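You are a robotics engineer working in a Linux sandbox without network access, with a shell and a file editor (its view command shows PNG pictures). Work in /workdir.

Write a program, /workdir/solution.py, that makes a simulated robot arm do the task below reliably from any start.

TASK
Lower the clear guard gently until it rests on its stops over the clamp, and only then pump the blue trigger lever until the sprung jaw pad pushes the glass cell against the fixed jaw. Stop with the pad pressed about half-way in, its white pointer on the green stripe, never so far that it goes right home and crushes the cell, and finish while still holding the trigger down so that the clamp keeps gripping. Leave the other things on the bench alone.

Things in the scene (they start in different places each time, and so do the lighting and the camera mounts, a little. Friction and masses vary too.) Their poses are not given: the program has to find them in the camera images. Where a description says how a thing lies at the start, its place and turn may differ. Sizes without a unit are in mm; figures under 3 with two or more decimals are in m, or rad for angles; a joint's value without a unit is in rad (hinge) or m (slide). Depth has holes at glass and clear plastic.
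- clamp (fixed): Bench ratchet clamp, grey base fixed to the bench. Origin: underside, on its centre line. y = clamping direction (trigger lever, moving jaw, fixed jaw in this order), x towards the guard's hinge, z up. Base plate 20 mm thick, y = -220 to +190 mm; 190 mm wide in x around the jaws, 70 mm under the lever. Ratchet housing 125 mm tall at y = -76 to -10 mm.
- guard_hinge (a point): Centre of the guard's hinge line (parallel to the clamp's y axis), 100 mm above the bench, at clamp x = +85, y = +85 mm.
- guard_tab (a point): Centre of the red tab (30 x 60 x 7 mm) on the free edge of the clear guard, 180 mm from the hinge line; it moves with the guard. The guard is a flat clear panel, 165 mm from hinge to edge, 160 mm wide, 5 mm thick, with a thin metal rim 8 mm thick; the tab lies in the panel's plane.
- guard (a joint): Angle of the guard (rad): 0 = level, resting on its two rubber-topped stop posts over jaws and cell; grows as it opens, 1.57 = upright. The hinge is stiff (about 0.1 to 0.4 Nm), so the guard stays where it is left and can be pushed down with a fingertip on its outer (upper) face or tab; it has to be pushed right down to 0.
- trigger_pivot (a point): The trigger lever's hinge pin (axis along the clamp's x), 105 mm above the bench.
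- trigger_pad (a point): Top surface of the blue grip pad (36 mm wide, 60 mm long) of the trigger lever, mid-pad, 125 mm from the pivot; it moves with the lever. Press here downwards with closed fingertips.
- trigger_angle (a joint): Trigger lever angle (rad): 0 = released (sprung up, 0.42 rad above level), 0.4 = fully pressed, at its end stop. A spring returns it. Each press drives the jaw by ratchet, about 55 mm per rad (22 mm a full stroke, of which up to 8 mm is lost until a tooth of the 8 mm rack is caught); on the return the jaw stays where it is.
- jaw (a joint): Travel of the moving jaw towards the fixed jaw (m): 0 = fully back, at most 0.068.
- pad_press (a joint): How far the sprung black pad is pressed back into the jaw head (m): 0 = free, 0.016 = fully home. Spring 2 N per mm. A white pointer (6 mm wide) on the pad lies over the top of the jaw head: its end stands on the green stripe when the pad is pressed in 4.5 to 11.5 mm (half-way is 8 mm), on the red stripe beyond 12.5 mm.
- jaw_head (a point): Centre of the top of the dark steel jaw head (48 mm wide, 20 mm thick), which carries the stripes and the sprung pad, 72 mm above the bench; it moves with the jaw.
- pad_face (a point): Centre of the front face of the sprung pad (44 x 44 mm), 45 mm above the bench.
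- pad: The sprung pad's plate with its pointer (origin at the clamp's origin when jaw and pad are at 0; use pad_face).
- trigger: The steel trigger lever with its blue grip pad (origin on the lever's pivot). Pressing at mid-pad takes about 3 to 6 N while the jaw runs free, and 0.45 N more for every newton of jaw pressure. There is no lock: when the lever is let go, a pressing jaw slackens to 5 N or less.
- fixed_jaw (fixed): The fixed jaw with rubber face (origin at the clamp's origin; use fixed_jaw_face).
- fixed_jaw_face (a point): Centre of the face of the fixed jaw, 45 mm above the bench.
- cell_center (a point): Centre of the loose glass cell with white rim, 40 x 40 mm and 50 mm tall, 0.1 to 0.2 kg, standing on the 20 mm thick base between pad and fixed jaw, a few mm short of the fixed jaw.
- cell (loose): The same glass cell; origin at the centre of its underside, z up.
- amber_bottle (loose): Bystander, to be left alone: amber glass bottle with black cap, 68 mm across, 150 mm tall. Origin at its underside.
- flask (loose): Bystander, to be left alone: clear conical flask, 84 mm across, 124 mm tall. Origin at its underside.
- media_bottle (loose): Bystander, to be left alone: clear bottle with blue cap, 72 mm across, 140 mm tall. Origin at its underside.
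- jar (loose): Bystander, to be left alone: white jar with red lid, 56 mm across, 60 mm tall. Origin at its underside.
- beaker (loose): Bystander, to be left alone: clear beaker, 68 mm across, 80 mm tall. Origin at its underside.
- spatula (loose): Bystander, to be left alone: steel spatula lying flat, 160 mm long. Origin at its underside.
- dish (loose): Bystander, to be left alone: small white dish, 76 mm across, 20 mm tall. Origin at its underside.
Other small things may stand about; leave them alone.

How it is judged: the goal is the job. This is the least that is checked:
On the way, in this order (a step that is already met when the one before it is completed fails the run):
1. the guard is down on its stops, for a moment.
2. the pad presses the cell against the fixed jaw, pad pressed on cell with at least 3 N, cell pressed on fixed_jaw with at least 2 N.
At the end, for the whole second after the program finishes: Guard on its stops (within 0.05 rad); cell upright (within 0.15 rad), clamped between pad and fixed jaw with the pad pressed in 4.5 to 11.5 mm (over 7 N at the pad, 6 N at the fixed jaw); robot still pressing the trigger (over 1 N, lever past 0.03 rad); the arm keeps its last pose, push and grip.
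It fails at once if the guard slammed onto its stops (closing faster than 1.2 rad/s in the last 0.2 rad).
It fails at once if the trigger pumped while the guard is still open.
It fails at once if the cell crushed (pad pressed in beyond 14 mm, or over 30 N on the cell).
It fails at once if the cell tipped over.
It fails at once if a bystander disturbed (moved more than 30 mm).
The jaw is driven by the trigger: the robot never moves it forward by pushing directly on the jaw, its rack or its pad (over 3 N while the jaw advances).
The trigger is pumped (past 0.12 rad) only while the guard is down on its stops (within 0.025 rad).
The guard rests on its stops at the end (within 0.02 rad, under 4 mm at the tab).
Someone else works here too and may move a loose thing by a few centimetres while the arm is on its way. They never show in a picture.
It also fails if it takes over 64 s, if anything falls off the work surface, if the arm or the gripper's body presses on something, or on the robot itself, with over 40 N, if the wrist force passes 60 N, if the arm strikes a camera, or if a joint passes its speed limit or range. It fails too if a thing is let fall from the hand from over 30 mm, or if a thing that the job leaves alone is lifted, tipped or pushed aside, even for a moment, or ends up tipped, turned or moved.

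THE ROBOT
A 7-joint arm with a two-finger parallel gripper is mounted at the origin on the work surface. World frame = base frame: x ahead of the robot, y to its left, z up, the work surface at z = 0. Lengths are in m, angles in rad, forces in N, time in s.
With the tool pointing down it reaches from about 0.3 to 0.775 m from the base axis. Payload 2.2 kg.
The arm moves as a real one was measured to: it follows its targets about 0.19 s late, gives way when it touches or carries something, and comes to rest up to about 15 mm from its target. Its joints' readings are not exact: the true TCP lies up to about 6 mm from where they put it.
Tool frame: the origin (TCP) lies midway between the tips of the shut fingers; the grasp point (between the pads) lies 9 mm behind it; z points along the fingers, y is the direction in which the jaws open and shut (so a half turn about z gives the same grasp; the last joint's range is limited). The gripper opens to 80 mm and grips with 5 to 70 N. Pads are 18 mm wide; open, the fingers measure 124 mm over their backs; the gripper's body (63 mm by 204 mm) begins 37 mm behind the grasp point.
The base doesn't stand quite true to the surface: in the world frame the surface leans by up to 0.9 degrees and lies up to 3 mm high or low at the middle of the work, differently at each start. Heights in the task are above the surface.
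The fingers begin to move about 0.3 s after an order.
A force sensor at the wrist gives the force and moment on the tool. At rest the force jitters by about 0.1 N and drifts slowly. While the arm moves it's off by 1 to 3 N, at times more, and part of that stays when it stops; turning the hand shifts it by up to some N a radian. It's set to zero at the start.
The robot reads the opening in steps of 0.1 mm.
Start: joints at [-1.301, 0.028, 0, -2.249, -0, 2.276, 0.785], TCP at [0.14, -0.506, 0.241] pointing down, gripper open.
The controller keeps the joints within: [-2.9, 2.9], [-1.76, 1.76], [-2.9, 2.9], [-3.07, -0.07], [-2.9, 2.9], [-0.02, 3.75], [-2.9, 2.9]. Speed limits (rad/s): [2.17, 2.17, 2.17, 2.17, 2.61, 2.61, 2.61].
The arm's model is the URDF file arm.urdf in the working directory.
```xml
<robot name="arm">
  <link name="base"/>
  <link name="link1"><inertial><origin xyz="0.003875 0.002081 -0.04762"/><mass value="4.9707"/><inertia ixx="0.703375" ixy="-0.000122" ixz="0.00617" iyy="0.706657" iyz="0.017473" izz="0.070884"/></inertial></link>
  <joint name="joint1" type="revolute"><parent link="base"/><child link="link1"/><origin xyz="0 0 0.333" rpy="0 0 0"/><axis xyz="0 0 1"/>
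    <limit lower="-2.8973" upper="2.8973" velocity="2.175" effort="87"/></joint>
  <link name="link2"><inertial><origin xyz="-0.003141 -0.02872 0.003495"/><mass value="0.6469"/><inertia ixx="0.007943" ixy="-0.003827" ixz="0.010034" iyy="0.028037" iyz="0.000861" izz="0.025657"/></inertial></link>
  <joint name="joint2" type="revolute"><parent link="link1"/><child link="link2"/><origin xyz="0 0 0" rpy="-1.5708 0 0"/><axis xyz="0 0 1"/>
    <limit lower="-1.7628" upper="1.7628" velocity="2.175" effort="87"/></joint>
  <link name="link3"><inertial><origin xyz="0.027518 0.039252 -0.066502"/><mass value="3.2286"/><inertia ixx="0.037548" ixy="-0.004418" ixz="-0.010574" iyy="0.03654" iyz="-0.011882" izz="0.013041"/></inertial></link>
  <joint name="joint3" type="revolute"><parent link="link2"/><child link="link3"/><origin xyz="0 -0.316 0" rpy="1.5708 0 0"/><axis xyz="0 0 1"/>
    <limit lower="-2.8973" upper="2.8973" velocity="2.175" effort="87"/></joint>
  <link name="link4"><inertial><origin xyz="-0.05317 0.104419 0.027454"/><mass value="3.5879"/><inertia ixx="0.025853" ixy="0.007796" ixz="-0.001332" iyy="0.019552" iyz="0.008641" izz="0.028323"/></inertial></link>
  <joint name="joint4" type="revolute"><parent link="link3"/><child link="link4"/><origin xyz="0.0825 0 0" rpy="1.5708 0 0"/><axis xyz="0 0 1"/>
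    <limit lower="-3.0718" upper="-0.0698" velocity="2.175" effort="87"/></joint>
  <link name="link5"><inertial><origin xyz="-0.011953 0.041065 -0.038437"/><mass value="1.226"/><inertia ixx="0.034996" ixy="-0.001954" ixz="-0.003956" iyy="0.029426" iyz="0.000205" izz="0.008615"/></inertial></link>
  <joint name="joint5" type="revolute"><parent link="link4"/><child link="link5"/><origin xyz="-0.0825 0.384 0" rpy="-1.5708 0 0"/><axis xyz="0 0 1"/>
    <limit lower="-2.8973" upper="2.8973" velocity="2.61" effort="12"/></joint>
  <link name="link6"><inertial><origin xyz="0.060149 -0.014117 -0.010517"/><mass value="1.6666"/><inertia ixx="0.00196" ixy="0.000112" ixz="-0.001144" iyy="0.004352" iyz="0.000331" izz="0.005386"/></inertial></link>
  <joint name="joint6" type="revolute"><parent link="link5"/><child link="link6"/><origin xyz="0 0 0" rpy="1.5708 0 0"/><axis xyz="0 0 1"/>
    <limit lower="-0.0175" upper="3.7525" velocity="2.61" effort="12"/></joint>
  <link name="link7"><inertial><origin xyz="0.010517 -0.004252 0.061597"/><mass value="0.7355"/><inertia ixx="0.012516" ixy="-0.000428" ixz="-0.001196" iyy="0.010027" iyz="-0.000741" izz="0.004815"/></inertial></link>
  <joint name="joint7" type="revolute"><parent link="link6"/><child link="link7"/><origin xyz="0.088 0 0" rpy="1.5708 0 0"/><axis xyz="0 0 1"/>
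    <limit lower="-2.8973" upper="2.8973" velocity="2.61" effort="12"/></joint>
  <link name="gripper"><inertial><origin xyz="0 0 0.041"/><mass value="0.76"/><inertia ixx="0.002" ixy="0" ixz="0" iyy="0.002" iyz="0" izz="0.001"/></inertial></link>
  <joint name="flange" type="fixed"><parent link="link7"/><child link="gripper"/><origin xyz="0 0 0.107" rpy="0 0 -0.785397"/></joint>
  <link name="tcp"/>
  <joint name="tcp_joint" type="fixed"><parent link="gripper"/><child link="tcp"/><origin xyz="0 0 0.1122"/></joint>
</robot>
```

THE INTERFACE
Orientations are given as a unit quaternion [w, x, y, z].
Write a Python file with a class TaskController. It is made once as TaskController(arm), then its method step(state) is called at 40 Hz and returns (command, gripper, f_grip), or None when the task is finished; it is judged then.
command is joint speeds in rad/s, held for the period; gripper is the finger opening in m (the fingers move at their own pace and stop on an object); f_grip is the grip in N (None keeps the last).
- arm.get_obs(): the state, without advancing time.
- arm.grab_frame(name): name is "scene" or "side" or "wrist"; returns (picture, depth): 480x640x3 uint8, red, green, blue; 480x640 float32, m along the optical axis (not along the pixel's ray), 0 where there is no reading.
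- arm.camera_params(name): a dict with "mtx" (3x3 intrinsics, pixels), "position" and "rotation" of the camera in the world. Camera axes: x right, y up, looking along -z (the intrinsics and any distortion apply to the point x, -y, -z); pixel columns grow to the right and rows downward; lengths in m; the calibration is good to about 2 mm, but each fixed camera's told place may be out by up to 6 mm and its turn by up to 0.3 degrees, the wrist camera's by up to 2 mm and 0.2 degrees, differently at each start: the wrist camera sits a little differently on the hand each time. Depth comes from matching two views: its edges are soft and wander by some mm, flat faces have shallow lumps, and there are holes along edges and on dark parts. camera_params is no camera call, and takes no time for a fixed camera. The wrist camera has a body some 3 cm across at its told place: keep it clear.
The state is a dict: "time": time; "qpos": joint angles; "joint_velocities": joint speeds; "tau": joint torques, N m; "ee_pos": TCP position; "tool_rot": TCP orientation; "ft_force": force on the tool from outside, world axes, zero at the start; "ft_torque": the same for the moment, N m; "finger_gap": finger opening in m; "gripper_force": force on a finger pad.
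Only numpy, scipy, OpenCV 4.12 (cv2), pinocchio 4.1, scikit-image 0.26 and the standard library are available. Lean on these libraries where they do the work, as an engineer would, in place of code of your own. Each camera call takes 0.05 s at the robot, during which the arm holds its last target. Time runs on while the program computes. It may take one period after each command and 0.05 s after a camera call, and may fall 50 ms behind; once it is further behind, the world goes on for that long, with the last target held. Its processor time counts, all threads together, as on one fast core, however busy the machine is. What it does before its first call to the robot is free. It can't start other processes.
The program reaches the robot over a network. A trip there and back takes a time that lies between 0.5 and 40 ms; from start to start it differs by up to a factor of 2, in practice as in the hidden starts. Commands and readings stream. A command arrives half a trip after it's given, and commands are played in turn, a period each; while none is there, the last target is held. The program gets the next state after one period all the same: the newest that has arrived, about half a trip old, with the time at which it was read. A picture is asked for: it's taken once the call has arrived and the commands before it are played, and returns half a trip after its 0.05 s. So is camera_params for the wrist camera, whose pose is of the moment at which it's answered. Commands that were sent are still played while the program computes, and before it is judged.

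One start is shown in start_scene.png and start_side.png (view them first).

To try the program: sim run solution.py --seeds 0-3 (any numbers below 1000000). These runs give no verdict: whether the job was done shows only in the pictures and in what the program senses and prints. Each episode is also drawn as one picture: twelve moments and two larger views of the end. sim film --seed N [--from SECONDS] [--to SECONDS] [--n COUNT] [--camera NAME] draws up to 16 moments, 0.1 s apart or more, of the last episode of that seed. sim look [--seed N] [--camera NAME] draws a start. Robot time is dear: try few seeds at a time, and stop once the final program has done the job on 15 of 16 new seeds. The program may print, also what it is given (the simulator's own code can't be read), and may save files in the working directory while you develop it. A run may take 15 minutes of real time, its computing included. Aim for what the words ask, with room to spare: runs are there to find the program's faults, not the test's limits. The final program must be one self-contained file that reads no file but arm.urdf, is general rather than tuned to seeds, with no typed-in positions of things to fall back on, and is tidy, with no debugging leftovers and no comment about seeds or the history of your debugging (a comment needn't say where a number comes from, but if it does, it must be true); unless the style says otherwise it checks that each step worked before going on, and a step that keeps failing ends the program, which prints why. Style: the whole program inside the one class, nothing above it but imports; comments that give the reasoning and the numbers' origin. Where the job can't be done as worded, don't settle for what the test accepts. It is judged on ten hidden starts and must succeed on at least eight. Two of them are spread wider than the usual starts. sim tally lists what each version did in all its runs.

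```bash
cd /workdir; ls -la; sim --help; nproc; python3 -c "import matplotlib; print('mpl')"
```

View /workdir/start_scene.png

View /workdir/start_side.png

```text
total 812
drwxr-xr-x  3 agent agent   4096 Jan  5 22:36 .
drwxr-xr-x 23 root  root    4096 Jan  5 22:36 ..
-rw-r--r--  1 agent agent   3571 Jan  1  1970 arm.urdf
drwxr-xr-x  2 agent agent   4096 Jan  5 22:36 pics
-rw-r--r--  1 agent agent 418437 Jan  1  1970 start_scene.png
-rw-r--r--  1 agent agent 391947 Jan  1  1970 start_side.png
usage: sim [-h] {run,look,film,tally} ...

positional arguments:
  {run,look,film,tally}

options:
  -h, --help            show this help message and exit
4
Traceback (most recent call last):
  File "<string>", line 1, in <module>
    import matplotlib; print('mpl')
    ^^^^^^^^^^^^^^^^^
ModuleNotFoundError: No module named 'matplotlib'
```

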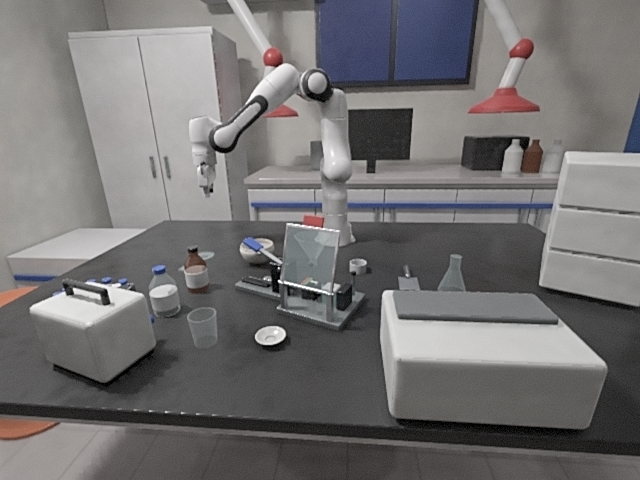

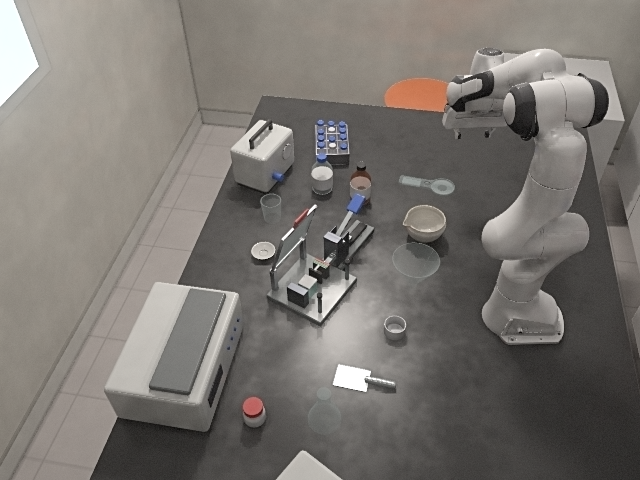

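```bash
cd /workdir; for c in run look film tally; do sim $c --help; done; ls pics; sim tally; python3 -c "import cv2,pinocchio,scipy,skimage,sys; print(sys.version, scipy.__version__)"
```

```bash
cd /workdir; for s in 1 2 3 4 5 6; do sim look --seed $s --camera side; done; sim look --seed 1 --camera wrist; ls pics
```

```text
usage: sim run [-h] [--seeds SEEDS] [--film] program

positional arguments:
  program

options:
  -h, --help     show this help message and exit
  --seeds SEEDS
  --film
usage: sim look [-h] [--seed SEED] [--camera CAMERA]

options:
  -h, --help       show this help message and exit
  --seed SEED
  --camera CAMERA
usage: sim film [-h] [--seed SEED] [--from START] [--to STOP] [--n N]
                [--camera CAMERA]

options:
  -h, --help       show this help message and exit
  --seed SEED
  --from START
  --to STOP
  --n N
  --camera CAMERA
usage: sim tally [-h] [program]

positional arguments:
  program

options:
  -h, --help  show this help message and exit
no runs yet
3.13.15 (main, Aug  5 2026, 12:25:43) [GCC 15.3.0] 1.16.1
```

```text
picture: /workdir/pics/look_1.png
picture: /workdir/pics/look_2.png
picture: /workdir/pics/look_3.png
picture: /workdir/pics/look_4.png
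picture: /workdir/pics/look_5.png
picture: /workdir/pics/look_6.png
picture: /workdir/pics/look_7.png
look_1.png
look_2.png
look_3.png
look_4.png
look_5.png
look_6.png
look_7.png
```

```bash
cd /workdir; python3 -c "
import cv2,numpy as np
I=[cv2.imread(f'pics/look_{i}.png') for i in range(1,7)]
print(I[0].shape)
cv2.imwrite('m.png',np.vstack([np.hstack(I[:3]),np.hstack(I[3:])]))"
```

View /workdir/m.png

View /workdir/pics/look_7.png

```text
(480, 640, 3)
```

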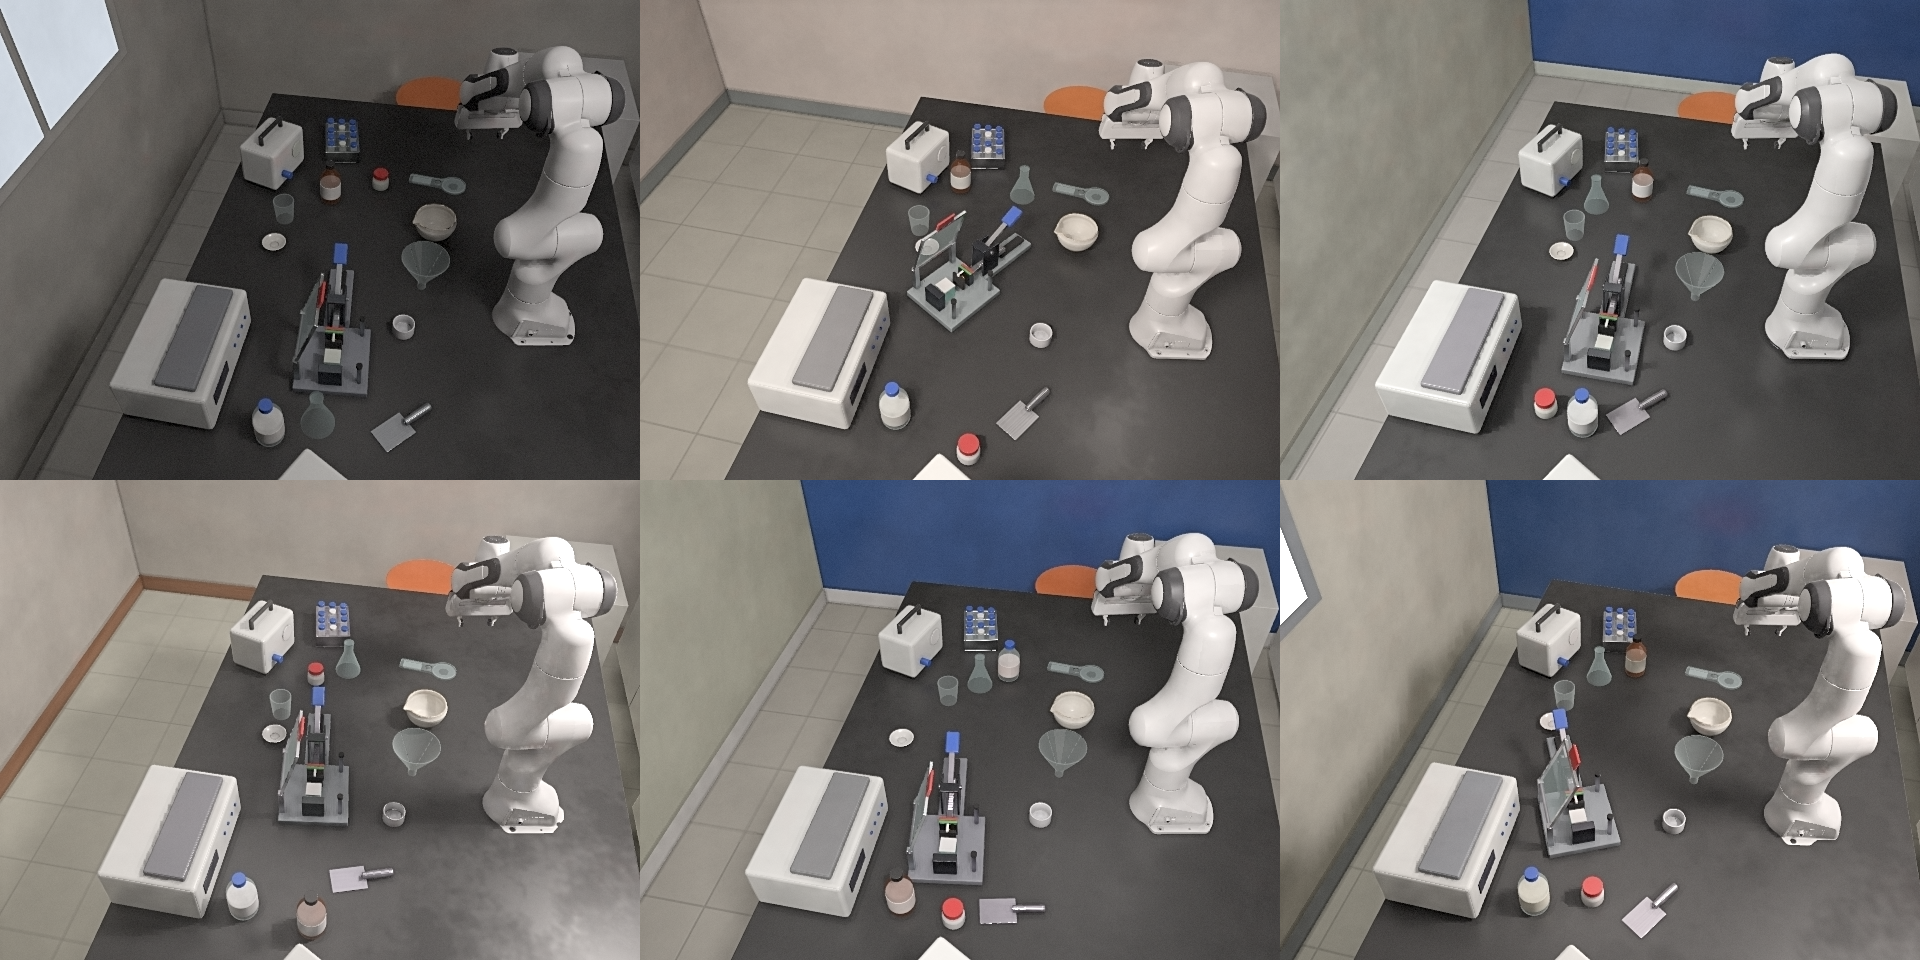

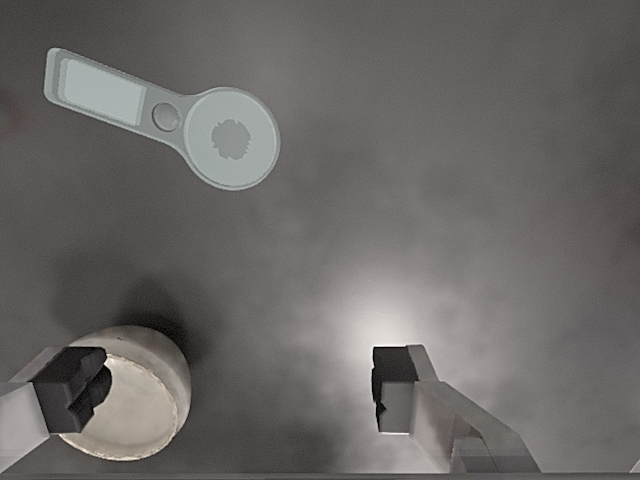

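```bash
cd /workdir; mkdir -p data; cat > grab.py <<'E'
import numpy as np, pickle, time
class TaskController:
    def __init__(s, arm): s.arm=arm
    def step(s, st):
        d={'st':st}
        for n in ('scene','side','wrist'):
            d[n]=(s.arm.grab_frame(n), s.arm.camera_params(n))
            print(n,d[n][1])
        print(st)
        k='%06d'%(abs(d['side'][1]['position'][0])*1e6%1e6)
        print('key',k)
        pickle.dump(d,open('data/start_%s.pkl'%k,'wb'))
        return None
E
time sim run grab.py --seeds 0-3; ls data
```

```text
seed 0: ran (1.45 s)
  peaks (forces smoothed over 0.04 s; joint_speed as a share of its limit): {'wrist_N': 0.09, 'joint_speed': 0.0}
  printed:
    scene {'mtx': array([[331.76880543,   0.        , 321.76967897],
           [  0.        , 331.76880543, 240.01828852],
           [  0.        ,   0.        ,   1.        ]]), 'position': array([1.39964667, 0.07841179, 0.53879554]), 'rotation': array([0.54901044, 0.37102693, 0.40951959, 0.62707277])}
    side {'mtx': array([[612.26263803,   0.        , 325.45459705],
           [  0.        , 612.26263803, 243.42722609],
           [  0.        ,   0.        ,   1.        ]]), 'position': array([0.30443741, 1.09088113, 1.37954218]), 'rotation': array([-0.10764481, -0.03606305,  0.37016913,  0.92200155])}
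    wrist {'mtx': array([[365.81013845,   0.        , 320.08334033],
           [  0.        , 365.81013845, 235.85378029],
           [  0.        ,   0.        ,   1.        ]]), 'position': array([ 0.13835339, -0.58317742,  0.33208177]), 'rotation': array([-0.13248743,  0.02356972, -0.17301781,  0.97568252])}
    {'time': 0.0, 'qpos': array([-1.30110471e+00,  2.88671264e-02,  1.09331686e-04, -2.24990227e+00,
           -6.32690625e-08,  2.27627838e+00,  7.85409174e-01]), 'joint_velocities': array([-1.72441753e-03, -4.85162975e-04, -1.70308391e-03,  3.27078117e-04,
            9.49742037e-04,  3.23866947e-03, -9.90596380e-05]), 'tau': array([-9.88950365e-02, -2.93148742e+01, -6.70545331e-03,  2.12543333e+01,
            4.75123184e-01,  2.38321009e+00,  1.12137081e-01]), 'ee_pos': array([ 0.13977552, -0.5054361 ,  0.24002895]), 'tool_rot': array([-7.55487795e-04,  7.95778205e-01, -6.05586903e-01, -9.90216397e-04]), 'ft_force': array([0., 0., 0.]), 'ft_torque': array([-0.00400834, -0.00259274, -0.00602917]), 'gripper_force': 0.0, 'finger_gap': 0.08053500000000001}
    key 304437
seed 1: ran (1.45 s)
  peaks (forces smoothed over 0.04 s; joint_speed as a share of its limit): {'wrist_N': 0.06, 'joint_speed': 0.0}
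  printed:
    scene {'mtx': array([[331.76880543,   0.        , 321.76967897],
           [  0.        , 331.76880543, 240.01828852],
           [  0.        ,   0.        ,   1.        ]]), 'position': array([1.40839381, 0.06189678, 0.48616743]), 'rotation': array([0.55281715, 0.38821286, 0.41819128, 0.60728908])}
    side {'mtx': array([[612.26263803,   0.        , 325.45459705],
           [  0.        , 612.26263803, 243.42722609],
           [  0.        ,   0.        ,   1.        ]]), 'position': array([0.32082579, 1.11782516, 1.3836511 ]), 'rotation': array([-0.08924696, -0.03714109,  0.37150816,  0.92338356])}
    wrist {'mtx': array([[365.81013845,   0.        , 320.08334033],
           [  0.        , 365.81013845, 235.85378029],
           [  0.        ,   0.        ,   1.        ]]), 'position': array([ 0.1383526 , -0.58317477,  0.33208821]), 'rotation': array([-0.1324876 ,  0.02356938, -0.17301502,  0.975683  ])}
    {'time': 0.0, 'qpos': array([-1.30109890e+00,  2.88572503e-02,  1.00970671e-04, -2.24991756e+00,
            1.72239448e-06,  2.27629403e+00,  7.85397365e-01]), 'joint_velocities': array([-0.00145416,  0.00032334,  0.00157616,  0.0013646 ,  0.0006596 ,
            0.00181138,  0.00112946]), 'tau': array([  0.32995544, -29.38779035,   0.42570929,  21.25203051,
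             0.51117603,   2.39096083,   0.11138562]), 'ee_pos': array([ 0.1397739 , -0.50543462,  0.24002888]), 'tool_rot': array([-7.52837892e-04,  7.95780662e-01, -6.05583685e-01, -9.85798325e-04]), 'ft_force': array([0., 0., 0.]), 'ft_torque': array([ 0.00594965, -0.01361252,  0.0040274 ]), 'gripper_force': 0.0, 'finger_gap': 0.08053500000000001}
    key 320825
seed 2: ran (1.45 s)
  peaks (forces smoothed over 0.04 s; joint_speed as a share of its limit): {'wrist_N': 0.06, 'joint_speed': 0.0}
  printed:
    scene {'mtx': array([[331.76880543,   0.        , 321.76967897],
           [  0.        , 331.76880543, 240.01828852],
           [  0.        ,   0.        ,   1.        ]]), 'position': array([1.41742835, 0.08362532, 0.52410024]), 'rotation': array([0.55009348, 0.36197726, 0.42128997, 0.62360595])}
    side {'mtx': array([[612.26263803,   0.        , 325.45459705],
           [  0.        , 612.26263803, 243.42722609],
           [  0.        ,   0.        ,   1.        ]]), 'position': array([0.29620588, 1.1059571 , 1.41422148]), 'rotation': array([-0.10584984, -0.04388413,  0.36733701,  0.92300244])}
    wrist {'mtx': array([[365.81013845,   0.        , 320.08334033],
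           [  0.        , 365.81013845, 235.85378029],
           [  0.        ,   0.        ,   1.        ]]), 'position': array([ 0.13835351, -0.58317594,  0.33208545]), 'rotation': array([-0.13248752,  0.02356985, -0.17301835,  0.97568241])}
    {'time': 0.0, 'qpos': array([-1.30109096e+00,  2.88760379e-02,  1.04873103e-04, -2.24990062e+00,
           -4.70908703e-06,  2.27629865e+00,  7.85401360e-01]), 'joint_velocities': array([ 0.00101766,  0.00068384,  0.00123317, -0.00094892,  0.00091926,
            0.00061484,  0.000288  ]), 'tau': array([ -0.19951108, -29.28381043,  -0.1519435 ,  21.2659292 ,
             0.48974429,   2.38868714,   0.06034203]), 'ee_pos': array([ 0.13978085, -0.50543908,  0.24002676]), 'tool_rot': array([-7.50092147e-04,  7.95784303e-01, -6.05578904e-01, -9.86150094e-04]), 'ft_force': array([0., 0., 0.]), 'ft_torque': array([ 0.0014984 ,  0.00781724, -0.00425756]), 'gripper_force': 0.0, 'finger_gap': 0.08053500000000001}
    key 296205
seed 3: ran (1.45 s)
  peaks (forces smoothed over 0.04 s; joint_speed as a share of its limit): {'wrist_N': 0.07, 'joint_speed': 0.0}
  printed:
    scene {'mtx': array([[331.76880543,   0.        , 321.76967897],
           [  0.        , 331.76880543, 240.01828852],
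           [  0.        ,   0.        ,   1.        ]]), 'position': array([1.41017953, 0.07134622, 0.53357486]), 'rotation': array([0.55574907, 0.36306212, 0.41204667, 0.62413653])}
    side {'mtx': array([[612.26263803,   0.        , 325.45459705],
           [  0.        , 612.26263803, 243.42722609],
           [  0.        ,   0.        ,   1.        ]]), 'position': array([0.26325781, 1.12030763, 1.36675539]), 'rotation': array([-0.09956205, -0.04599484,  0.38337829,  0.91705668])}
    wrist {'mtx': array([[365.81013845,   0.        , 320.08334033],
           [  0.        , 365.81013845, 235.85378029],
           [  0.        ,   0.        ,   1.        ]]), 'position': array([ 0.13836865, -0.58316857,  0.33208998]), 'rotation': array([-0.13250133,  0.0235713 , -0.17301294,  0.97568146])}
    {'time': 0.0, 'qpos': array([-1.30108752e+00,  2.88486320e-02,  1.17887833e-04, -2.24991730e+00,
            9.54716155e-06,  2.27629092e+00,  7.85403240e-01]), 'joint_velocities': array([ 1.32567429e-04,  1.08951355e-03, -2.79912097e-04, -5.30787807e-04,
            9.57546089e-05, -7.53303563e-04,  6.37399077e-05]), 'tau': array([ -0.44419732, -29.46079233,  -0.41308139,  21.12488413,
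             0.48791332,   2.40051041,   0.12224087]), 'ee_pos': array([ 0.13978913, -0.50543064,  0.24003324]), 'tool_rot': array([-7.53639924e-04,  7.95785913e-01, -6.05576791e-01, -9.81571834e-04]), 'ft_force': array([0., 0., 0.]), 'ft_torque': array([-0.00395975, -0.00550477, -0.00841774]), 'gripper_force': 0.0, 'finger_gap': 0.08053500000000001}
    key 263257
4 run
start_263257.pkl
start_296205.pkl
start_304437.pkl
start_320825.pkl

real	0m5.831s
user	0m0.031s
sys	0m0.004s
```

```bash
cd /workdir; cat > u.py <<'E'
import numpy as np, pickle, cv2, glob
from scipy.spatial.transform import Rotation as Rot
np.set_printoptions(precision=4,suppress=True,linewidth=170)
def Q(q): return Rot.from_quat(q,scalar_first=True).as_matrix()
def cloud(dep,cp):
    K=cp['mtx'];v,u=np.indices(dep.shape)
    P=np.dstack([(u-K[0,2])/K[0,0]*dep,-(v-K[1,2])/K[1,1]*dep,-dep])
    return P@Q(cp['rotation']).T+cp['position']
def hm(z,ok,lo=-0.01,hi=0.3):
    c=cv2.applyColorMap(np.clip((z-lo)/(hi-lo)*255,0,255).astype(np.uint8),cv2.COLORMAP_TURBO);c[~ok]=0;return c
E
python3 -c "
from u import *
d=pickle.load(open('data/start_320825.pkl','rb'))
st=d['st'];R=Q(st['tool_rot']);cp=d['wrist'][1]
print(R);print(R.T@(cp['position']-st['ee_pos']));print(R.T@Q(cp['rotation']))
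rows=[]
for n,(x,y) in (('side',(200,200)),('scene',(220,170))):
    (im,dep),cp=d[n];P=cloud(dep,cp)
    c=lambda a:cv2.resize(a[y:y+200,x:x+280],None,fx=3,fy=3,interpolation=cv2.INTER_NEAREST)
    rows.append(np.hstack([c(im[...,::-1]),c(hm(P[...,2],dep>0))]))
cv2.imwrite('m.png',np.vstack(rows))
for f in sorted(glob.glob('data/start*')):
  d=pickle.load(open(f,'rb'))
  for n in ('side','scene'):
    (im,dep),cp=d[n];P=cloud(dep,cp);h=cv2.cvtColor(im,cv2.COLOR_RGB2HSV)
    ok=(dep>0)&(P[...,2]>.03)&(P[...,2]<.35)&(P[...,0]>.15)&(P[...,0]<.95)&(abs(P[...,1])<.6)
    for nm,m in (('blue',(abs(h[...,0].astype(int)-113)<12)&(h[...,1]>90)),('red',((h[...,0]<8)|(h[...,0]>170))&(h[...,1]>100))):
        k,l=cv2.connectedComponents((m&ok).astype(np.uint8))
        for i in range(1,k):
            if (l==i).sum()>25: print(f[-10:],n,nm,(l==i).sum(),np.median(P[l==i],0),np.median(h[l==i],0))
"
```

View /workdir/m.png

```text
[[ 0.2665 -0.9638 -0.0007]
 [-0.9638 -0.2665  0.0024]
 [-0.0025 -0.     -1.    ]]
[ 0.0743  0.0221 -0.0922]
[[ 0.0002  0.9399  0.3415]
 [ 1.     -0.0001 -0.0002]
 [-0.0002  0.3415 -0.9399]]
263257.pkl side blue 67 [ 0.7625 -0.4312  0.0624] [112. 112. 124.]
263257.pkl side blue 167 [ 0.4895 -0.0783  0.1619] [112. 124. 197.]
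263257.pkl side blue 146 [0.4904 0.4026 0.1383] [112.  124.  193.5]
263257.pkl side red 335 [0.5899 0.3801 0.0618] [  0. 141. 222.]
263257.pkl scene blue 90 [ 0.5037 -0.0697  0.1528] [113.  109.5 153. ]
263257.pkl scene blue 45 [0.5001 0.3943 0.1289] [112. 119. 115.]
263257.pkl scene red 138 [0.5226 0.1598 0.2672] [  0.  127.  186.5]
296205.pkl side blue 48 [ 0.7759 -0.4152  0.0575] [113.  113.  146.5]
296205.pkl side blue 105 [ 0.4607 -0.189   0.1478] [113. 124. 193.]
296205.pkl side blue 131 [0.6349 0.4297 0.1425] [113. 126. 198.]
296205.pkl side red 55 [ 0.6216 -0.0164  0.259 ] [  1. 134. 102.]
296205.pkl side red 405 [0.4396 0.4787 0.0566] [  1. 146. 211.]
296205.pkl scene blue 108 [ 0.4586 -0.2002  0.1494] [114.  119.5 165. ]
296205.pkl scene blue 86 [0.6326 0.4176 0.1354] [114.  123.5 107. ]
296205.pkl scene red 138 [ 0.6086 -0.0137  0.2672] [  0. 143.  81.]
296205.pkl scene red 64 [0.4418 0.4633 0.0613] [  0.  115.  166.5]
304437.pkl side blue 45 [ 0.5337 -0.4271  0.1153] [112. 134. 149.]
304437.pkl side blue 34 [ 0.7667 -0.438   0.0449] [113.  112.5 140. ]
304437.pkl side blue 90 [ 0.5692 -0.2399  0.1479] [112. 133. 200.]
304437.pkl side red 88 [ 0.6525 -0.4647  0.0397] [  0.  155.  190.5]
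304437.pkl side red 30 [ 0.6501 -0.0142  0.2743] [  0.  113.5 173. ]
304437.pkl scene blue 115 [ 0.5794 -0.2379  0.1636] [113. 112. 179.]
304437.pkl scene blue 40 [ 0.5398 -0.4226  0.1374] [113. 109. 122.]
304437.pkl scene red 180 [ 0.6535 -0.006   0.2868] [179. 112. 103.]
304437.pkl scene red 127 [ 0.6642 -0.4613  0.0602] [  0. 112. 175.]
320825.pkl side blue 59 [ 0.7643 -0.4349  0.05  ] [112. 129.  89.]
320825.pkl side blue 168 [ 0.4991 -0.01    0.1512] [112.  139.5 141. ]
320825.pkl side blue 143 [0.5919 0.4636 0.1261] [112. 137. 130.]
320825.pkl side red 109 [ 0.4498 -0.4925  0.0455] [  0. 163. 109.]
320825.pkl side red 46 [0.5137 0.2198 0.257 ] [  1.  157.5  66. ]
320825.pkl scene blue 58 [ 0.5229 -0.0083  0.1508] [113.  142.5  81.5]
320825.pkl scene blue 51 [0.6088 0.4558 0.128 ] [113. 136.  95.]
320825.pkl scene red 118 [0.5137 0.2302 0.2644] [  0. 140. 116.]
```

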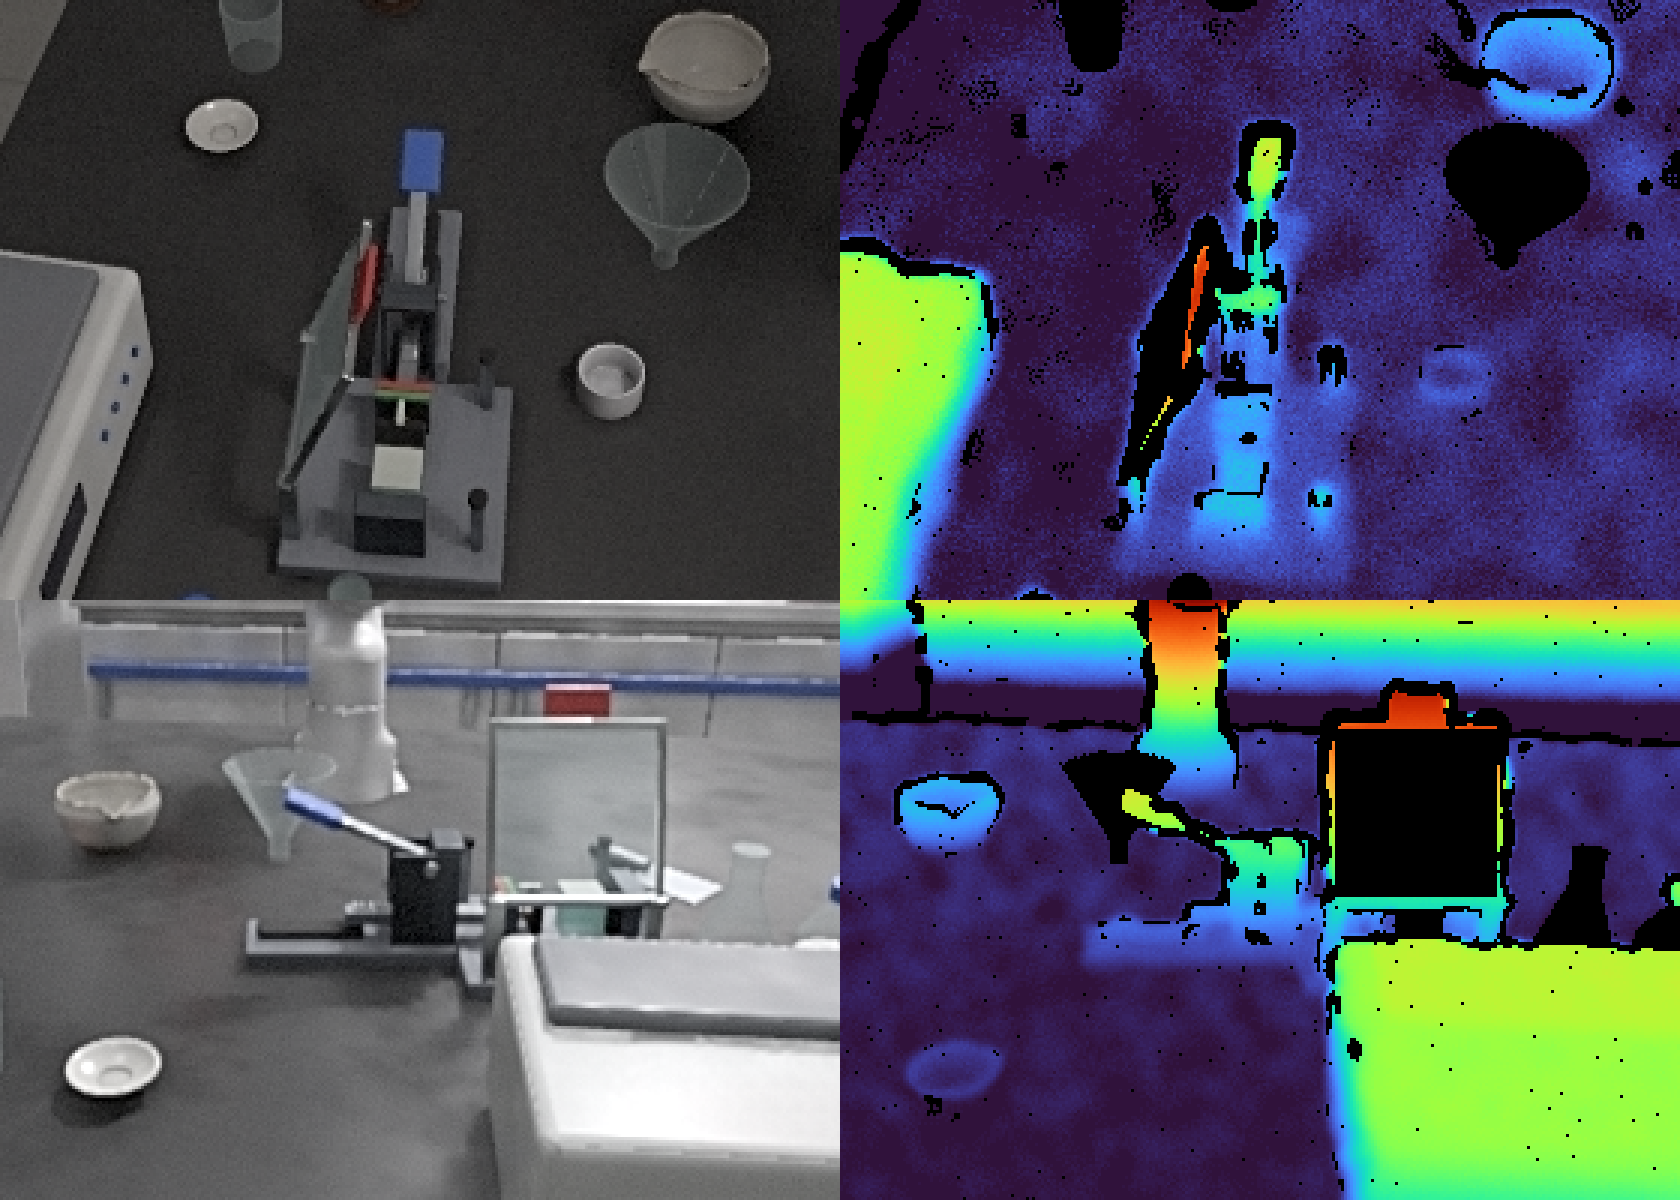

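```bash
cd /workdir; cat > explore.py <<'E'
import numpy as np, pickle, cv2, pinocchio as pin
from scipy.spatial.transform import Rotation as Rot
class TaskController:
    DT=.025
    def __init__(s, arm):
        s.arm=arm; s.m=pin.buildModelFromUrdf('arm.urdf'); s.d=s.m.createData(); s.f=s.m.getFrameId('tcp'); s.g=s.job(); s.log=[]; s.pics=[]
    def step(s, st):
        s.st=st
        v=next(s.g,None)
        if v is None:
            pickle.dump((s.log,s.pics),open('data/ex_%s.pkl'%s.key,'wb')); return None
        s.log.append((st,s.q.copy(),s.p.copy()))
        return v,0.,30.
    def fk(s,q):
        pin.framesForwardKinematics(s.m,s.d,q); T=s.d.oMf[s.f]; return T.translation.copy(),T.rotation.copy()
    def servo(s,p,R):
        q=s.q.copy()
        for i in range(3):
            p0,R0=s.fk(q); J=pin.computeFrameJacobian(s.m,s.d,q,s.f,pin.LOCAL_WORLD_ALIGNED)
            Ji=J.T@np.linalg.inv(J@J.T+1e-5*np.eye(6))
            n=np.zeros(7); n[2]=-0.02*q[2]
            q+=Ji@np.r_[p-p0,pin.log3(R@R0.T)]+(n-Ji@J@n)
        v=(q-s.q)/s.DT; v/=max(1,abs(v).max()/1.5); s.q+=v*s.DT; s.p,s.R=p,R
        return v
    def move(s,p,R,T):
        p0,R0=s.p,s.R; w=pin.log3(R@R0.T); n=int(T/s.DT)
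        for i in range(1,n+1):
            u=i/n;u=u**3*(10-15*u+6*u*u)
            yield s.servo(p0+(p-p0)*u,pin.exp3(w*u)@R0)
    def wait(s,T):
        for i in range(int(T/s.DT)): yield np.zeros(7)
    def snap(s,n):
        f=s.arm.grab_frame(n);cp=s.arm.camera_params(n);s.pics.append((n,s.st,f,cp));return f,cp
    def job(s):
        s.q=s.st['qpos'].copy(); s.p,s.R=s.fk(s.q)
        s.key='%06d'%(abs(s.arm.camera_params('side')['position'][0])*1e6%1e6)
        (im,dep),cp=s.snap('scene')
        K=cp['mtx'];v,u=np.indices(dep.shape)
        P=np.dstack([(u-K[0,2])/K[0,0]*dep,-(v-K[1,2])/K[1,1]*dep,-dep])@Rot.from_quat(cp['rotation'],scalar_first=True).as_matrix().T+cp['position']
        h=cv2.cvtColor(im,cv2.COLOR_RGB2HSV).astype(int)
        ok=(dep>0)&(P[...,2]>.1)&(P[...,2]<.35)&(P[...,0]>.15)&(P[...,0]<.95)&(abs(P[...,1])<.35)
        b=np.median(P[ok&(abs(h[...,0]-113)<12)&(h[...,1]>90)],0); r=np.median(P[ok&((h[...,0]<8)|(h[...,0]>170))&(h[...,1]>100)],0)
        yaw=np.arctan2(*(r-b)[1::-1])-np.pi/2+0.12
        print(b,r,yaw)
        C=Rot.from_euler('z',yaw).as_matrix(); o=b*[1,1,0]+C@[0,.175,0]
        D=C@np.diag([1,-1,-1.])
        L=C@Rot.from_euler('y',-0.35).as_matrix()@np.diag([1,-1,-1.])
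        cam=np.array([.0743,.0221,-.0922])
        yield from s.move(s.p+[0.05,0,.12],s.R,1.)
        yield from s.move(o+C@[-.03,0,.49]-L@cam,L,2.5)
        yield from s.wait(1); s.snap('wrist')
        L=C@Rot.from_euler('y',-0.8).as_matrix()@np.diag([1,-1,-1.])
        yield from s.move(o+C@[-.11,0.06,.31]-L@cam,L,2.5)
        yield from s.wait(1); s.snap('wrist')
        yield from s.move(o+C@[-.11,-0.1,.33]-L@cam,L,2)
        yield from s.wait(1); s.snap('wrist')
E
sim run explore.py --seeds 1-2; python3 -c "
from u import *
rows=[]
for f in sorted(glob.glob('data/ex_*')):
    log,pics=pickle.load(open(f,'rb'))
    rows.append(np.hstack([p[2][0][...,::-1] for p in pics[1:]]))
    for st,q,p in log[::20]: print('%.2f'%st['time'],st['ee_pos']-p,st['qpos']-q,st['ft_force'])
rows.append(np.hstack([hm(cloud(p[2][1],p[3])[...,2],p[2][1]>0) for p in pics[1:]]))
cv2.imwrite('m.png',np.vstack(rows))"
```

View /workdir/m.png

```text
seed 1: ran (12.5 s)
  peaks (forces smoothed over 0.04 s; joint_speed as a share of its limit): {'wrist_N': 1.31, 'joint_speed': 0.68}
  printed:
    [ 0.52286735 -0.00829727  0.15083828] [0.5137325  0.23015466 0.26435265] 0.15829026432881055
seed 2: ran (12.5 s)
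  peaks (forces smoothed over 0.04 s; joint_speed as a share of its limit): {'wrist_N': 1.29, 'joint_speed': 0.55}
  printed:
    [ 0.45896618 -0.19922593  0.14917093] [ 0.60855486 -0.01371029  0.26719429] -0.5585948715680042
seed 1 drawn, picture: /workdir/pics/film_6_1.png
seed 2 drawn, picture: /workdir/pics/film_6_2.png
2 run
0.00 [-0. -0. -0.] [-0.  0. -0. -0.  0.  0. -0.] [0. 0. 0.]
0.55 [-0.0202 -0.0023 -0.0533] [-0.0235  0.0514 -0.014  -0.0848 -0.0009  0.1384 -0.0428] [ 0.0658  0.7063 -0.622 ]
1.05 [-0.0027 -0.0008 -0.0095] [-0.01   -0.0041  0.0052 -0.0329 -0.0016  0.0443 -0.0148] [ 0.4661 -0.4357  1.3844]
1.55 [-0.0156 -0.0308 -0.0048] [-0.0379  0.077  -0.008   0.0773 -0.0123 -0.0114 -0.0144] [-0.069  -0.3122 -0.5999]
2.05 [-0.0358 -0.0789 -0.0046] [-0.1069  0.1857 -0.0472  0.1828 -0.0463 -0.0815 -0.0402] [ 0.4215 -1.6475  0.4162]
2.55 [-0.0389 -0.0769 -0.0026] [-0.1441  0.048  -0.0625  0.0479 -0.0148 -0.0839 -0.0948] [-1.5572 -0.077   1.8498]
3.05 [-0.0344 -0.0372 -0.0033] [-0.097  -0.0931  0.0041 -0.0707  0.0879 -0.0417 -0.098 ] [ 0.3497 -0.4914  0.4969]
3.55 [-0.0101 -0.001  -0.0039] [-0.0818 -0.0302  0.0758 -0.0222  0.0495 -0.0138 -0.0392] [0.6076 1.5058 0.2269]
4.05 [-0.0066 -0.0004 -0.0042] [-0.0193 -0.011   0.018  -0.0123  0.0181 -0.0138 -0.019 ] [-0.0231  0.7676  0.3814]
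4.55 [-0.0066 -0.0004 -0.0042] [-0.0265 -0.0117  0.0247 -0.0124  0.0213 -0.0135 -0.0215] [-0.0238  0.8293  0.381 ]
5.10 [-0.0057 -0.0042  0.0079] [-0.0629 -0.0144  0.05    0.0234  0.0611 -0.0628 -0.0636] [ 0.4363  0.2451 -0.317 ]
5.60 [-0.0021 -0.0101  0.025 ] [-0.0188 -0.0258  0.0063  0.0639  0.1553 -0.1318 -0.1647] [-0.4977  2.4217  1.2589]
6.10 [-0.0042 -0.0118  0.0281] [ 0.0182 -0.0742 -0.0217 -0.0061  0.3072 -0.0553 -0.3141] [-1.0543  1.2507 -0.14  ]
6.60 [-0.0099 -0.0074  0.0117] [-0.0797 -0.0601  0.0506 -0.038   0.1398  0.046  -0.1601] [-0.8389 -0.2865 -0.3248]
7.10 [-0.0068 -0.0005 -0.0024] [-0.0501 -0.0112  0.0434 -0.0169  0.0268  0.0186 -0.1073] [-0.3044  1.2461  0.509 ]
7.60 [-0.0056 -0.0002 -0.0025] [-0.0208 -0.008   0.0153 -0.0137  0.0189  0.0161 -0.1073] [-0.4955  1.1676  0.527 ]
8.10 [-0.0056 -0.0003 -0.0025] [-0.0239 -0.008   0.0182 -0.0137  0.0187  0.0161 -0.1073] [-0.4792  1.1239  0.4593]
8.65 [ 0.0051  0.0114 -0.0047] [-0.0209  0.0292  0.0445  0.0249  0.0427 -0.0079 -0.1137] [-0.1751  1.1027  0.3692]
9.15 [ 0.0241  0.0272 -0.0128] [ 0.048   0.1028  0.0397  0.0822  0.0841 -0.0659 -0.1186] [ 0.8635  0.2917 -0.4038]
9.65 [ 0.0185  0.0172 -0.0097] [ 0.0583  0.0737  0.0169  0.0485  0.0737 -0.058  -0.1283] [ 0.8854 -0.4316  0.7467]
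10.15 [ 0.0051  0.0003 -0.0059] [ 0.0336  0.0299 -0.0166  0.0136  0.0238 -0.0302 -0.1395] [-0.5556  1.0357  0.0296]
10.65 [ 0.0037 -0.0012 -0.0058] [ 0.0236  0.0269 -0.0136  0.0115  0.0175 -0.0239 -0.1395] [-0.2317  1.1813  0.13  ]
0.00 [-0. -0. -0.] [-0.  0. -0. -0.  0.  0. -0.] [0. 0. 0.]
0.55 [-0.0202 -0.0023 -0.0533] [-0.0236  0.0514 -0.014  -0.0848 -0.0009  0.1384 -0.0428] [ 0.0567  1.8343 -0.3937]
1.05 [-0.0027 -0.0008 -0.0095] [-0.0099 -0.004   0.0052 -0.0328 -0.0016  0.0443 -0.0147] [-0.6098  0.1163  2.2564]
1.55 [-0.0108 -0.0403 -0.0056] [-0.0379  0.1097 -0.0037  0.1107 -0.023  -0.0121  0.0405] [-0.3164 -0.114   0.1942]
2.05 [-0.0218 -0.1039 -0.0029] [-0.1385  0.2855 -0.0336  0.2483 -0.0809 -0.0515  0.0794] [-0.2449  0.2761  0.7804]
2.55 [-0.0246 -0.1008  0.0009] [-0.2271  0.0827 -0.0759  0.0672 -0.0803 -0.0897 -0.0169] [ 0.8055  3.7659 -1.454 ]
3.05 [-0.0294 -0.0574 -0.0023] [-0.1041 -0.151  -0.0151 -0.0898  0.0468 -0.0887 -0.0406] [-0.4794  1.959  -1.0103]
3.55 [-0.0084 -0.0056 -0.0045] [-0.0793 -0.0403  0.0709 -0.0207  0.0639 -0.023  -0.0474] [-0.222   4.9859 -0.0042]
4.05 [-0.0051 -0.0025 -0.0048] [-0.0191 -0.0107  0.017  -0.01    0.0187 -0.0163 -0.0209] [-0.2584  4.3146  0.6739]
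4.55 [-0.0051 -0.0026 -0.0048] [-0.0262 -0.012   0.0236 -0.0099  0.024  -0.0169 -0.0249] [-0.2027  4.3053  0.6803]
5.10 [-0.0013 -0.005   0.0088] [-0.0742 -0.0115  0.0547  0.0372  0.0544 -0.0784 -0.059 ] [-0.0358  4.4095  1.164 ]
5.60 [ 0.0057 -0.0082  0.0248] [-0.0323 -0.0139  0.0048  0.0948  0.0849 -0.1802 -0.107 ] [-0.109   5.2003  0.5176]
6.10 [ 0.0036 -0.0064  0.0283] [ 0.293  -0.0282 -0.28    0.0481  0.1695 -0.2159 -0.2139] [-1.2355  4.6072  1.4582]
6.60 [0.0033 0.0003 0.021 ] [ 0.2689  0.1182 -0.325   0.0271 -0.0661 -0.1718 -0.083 ] [-1.5829  4.0596  0.6778]
7.10 [-0.0008  0.0005 -0.0013] [ 0.0275  0.0571 -0.0179  0.001   0.0457 -0.046  -0.075 ] [-1.9084  4.1111  1.4902]
7.60 [-0.0009 -0.0005 -0.0018] [ 0.0189  0.0231 -0.0101  0.001   0.018  -0.0356 -0.0292] [-1.8308  3.9493  1.5019]
8.10 [-0.0009 -0.0005 -0.0018] [ 0.0195  0.0254 -0.0092  0.0004  0.0239 -0.0363 -0.0348] [-1.7844  3.8861  1.5616]
8.65 [-0.005   0.015  -0.0067] [ 0.041   0.0346  0.0295  0.0123  0.0722 -0.0677 -0.0365] [-2.2286  4.3768  1.2138]
9.15 [-0.0043  0.0327 -0.0077] [ 0.0837 -0.033   0.0507  0.0288  0.0482 -0.0903  0.0928] [-1.9714  4.5233  2.5724]
9.65 [-0.0023  0.0083 -0.0143] [ 0.0113 -0.1369  0.0887  0.0169 -0.0098 -0.0877  0.1723] [-1.1684  2.9979  1.1563]
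10.15 [-0.001  -0.0105 -0.0091] [-0.1482 -0.0801  0.1181  0.0169 -0.1118 -0.038   0.13  ] [-1.3591  3.5284  2.1311]
10.65 [-0.0045 -0.0053 -0.0132] [-0.0226 -0.0061  0.0177  0.003  -0.026  -0.0606  0.0253] [-1.3217  3.9128  1.2641]
```

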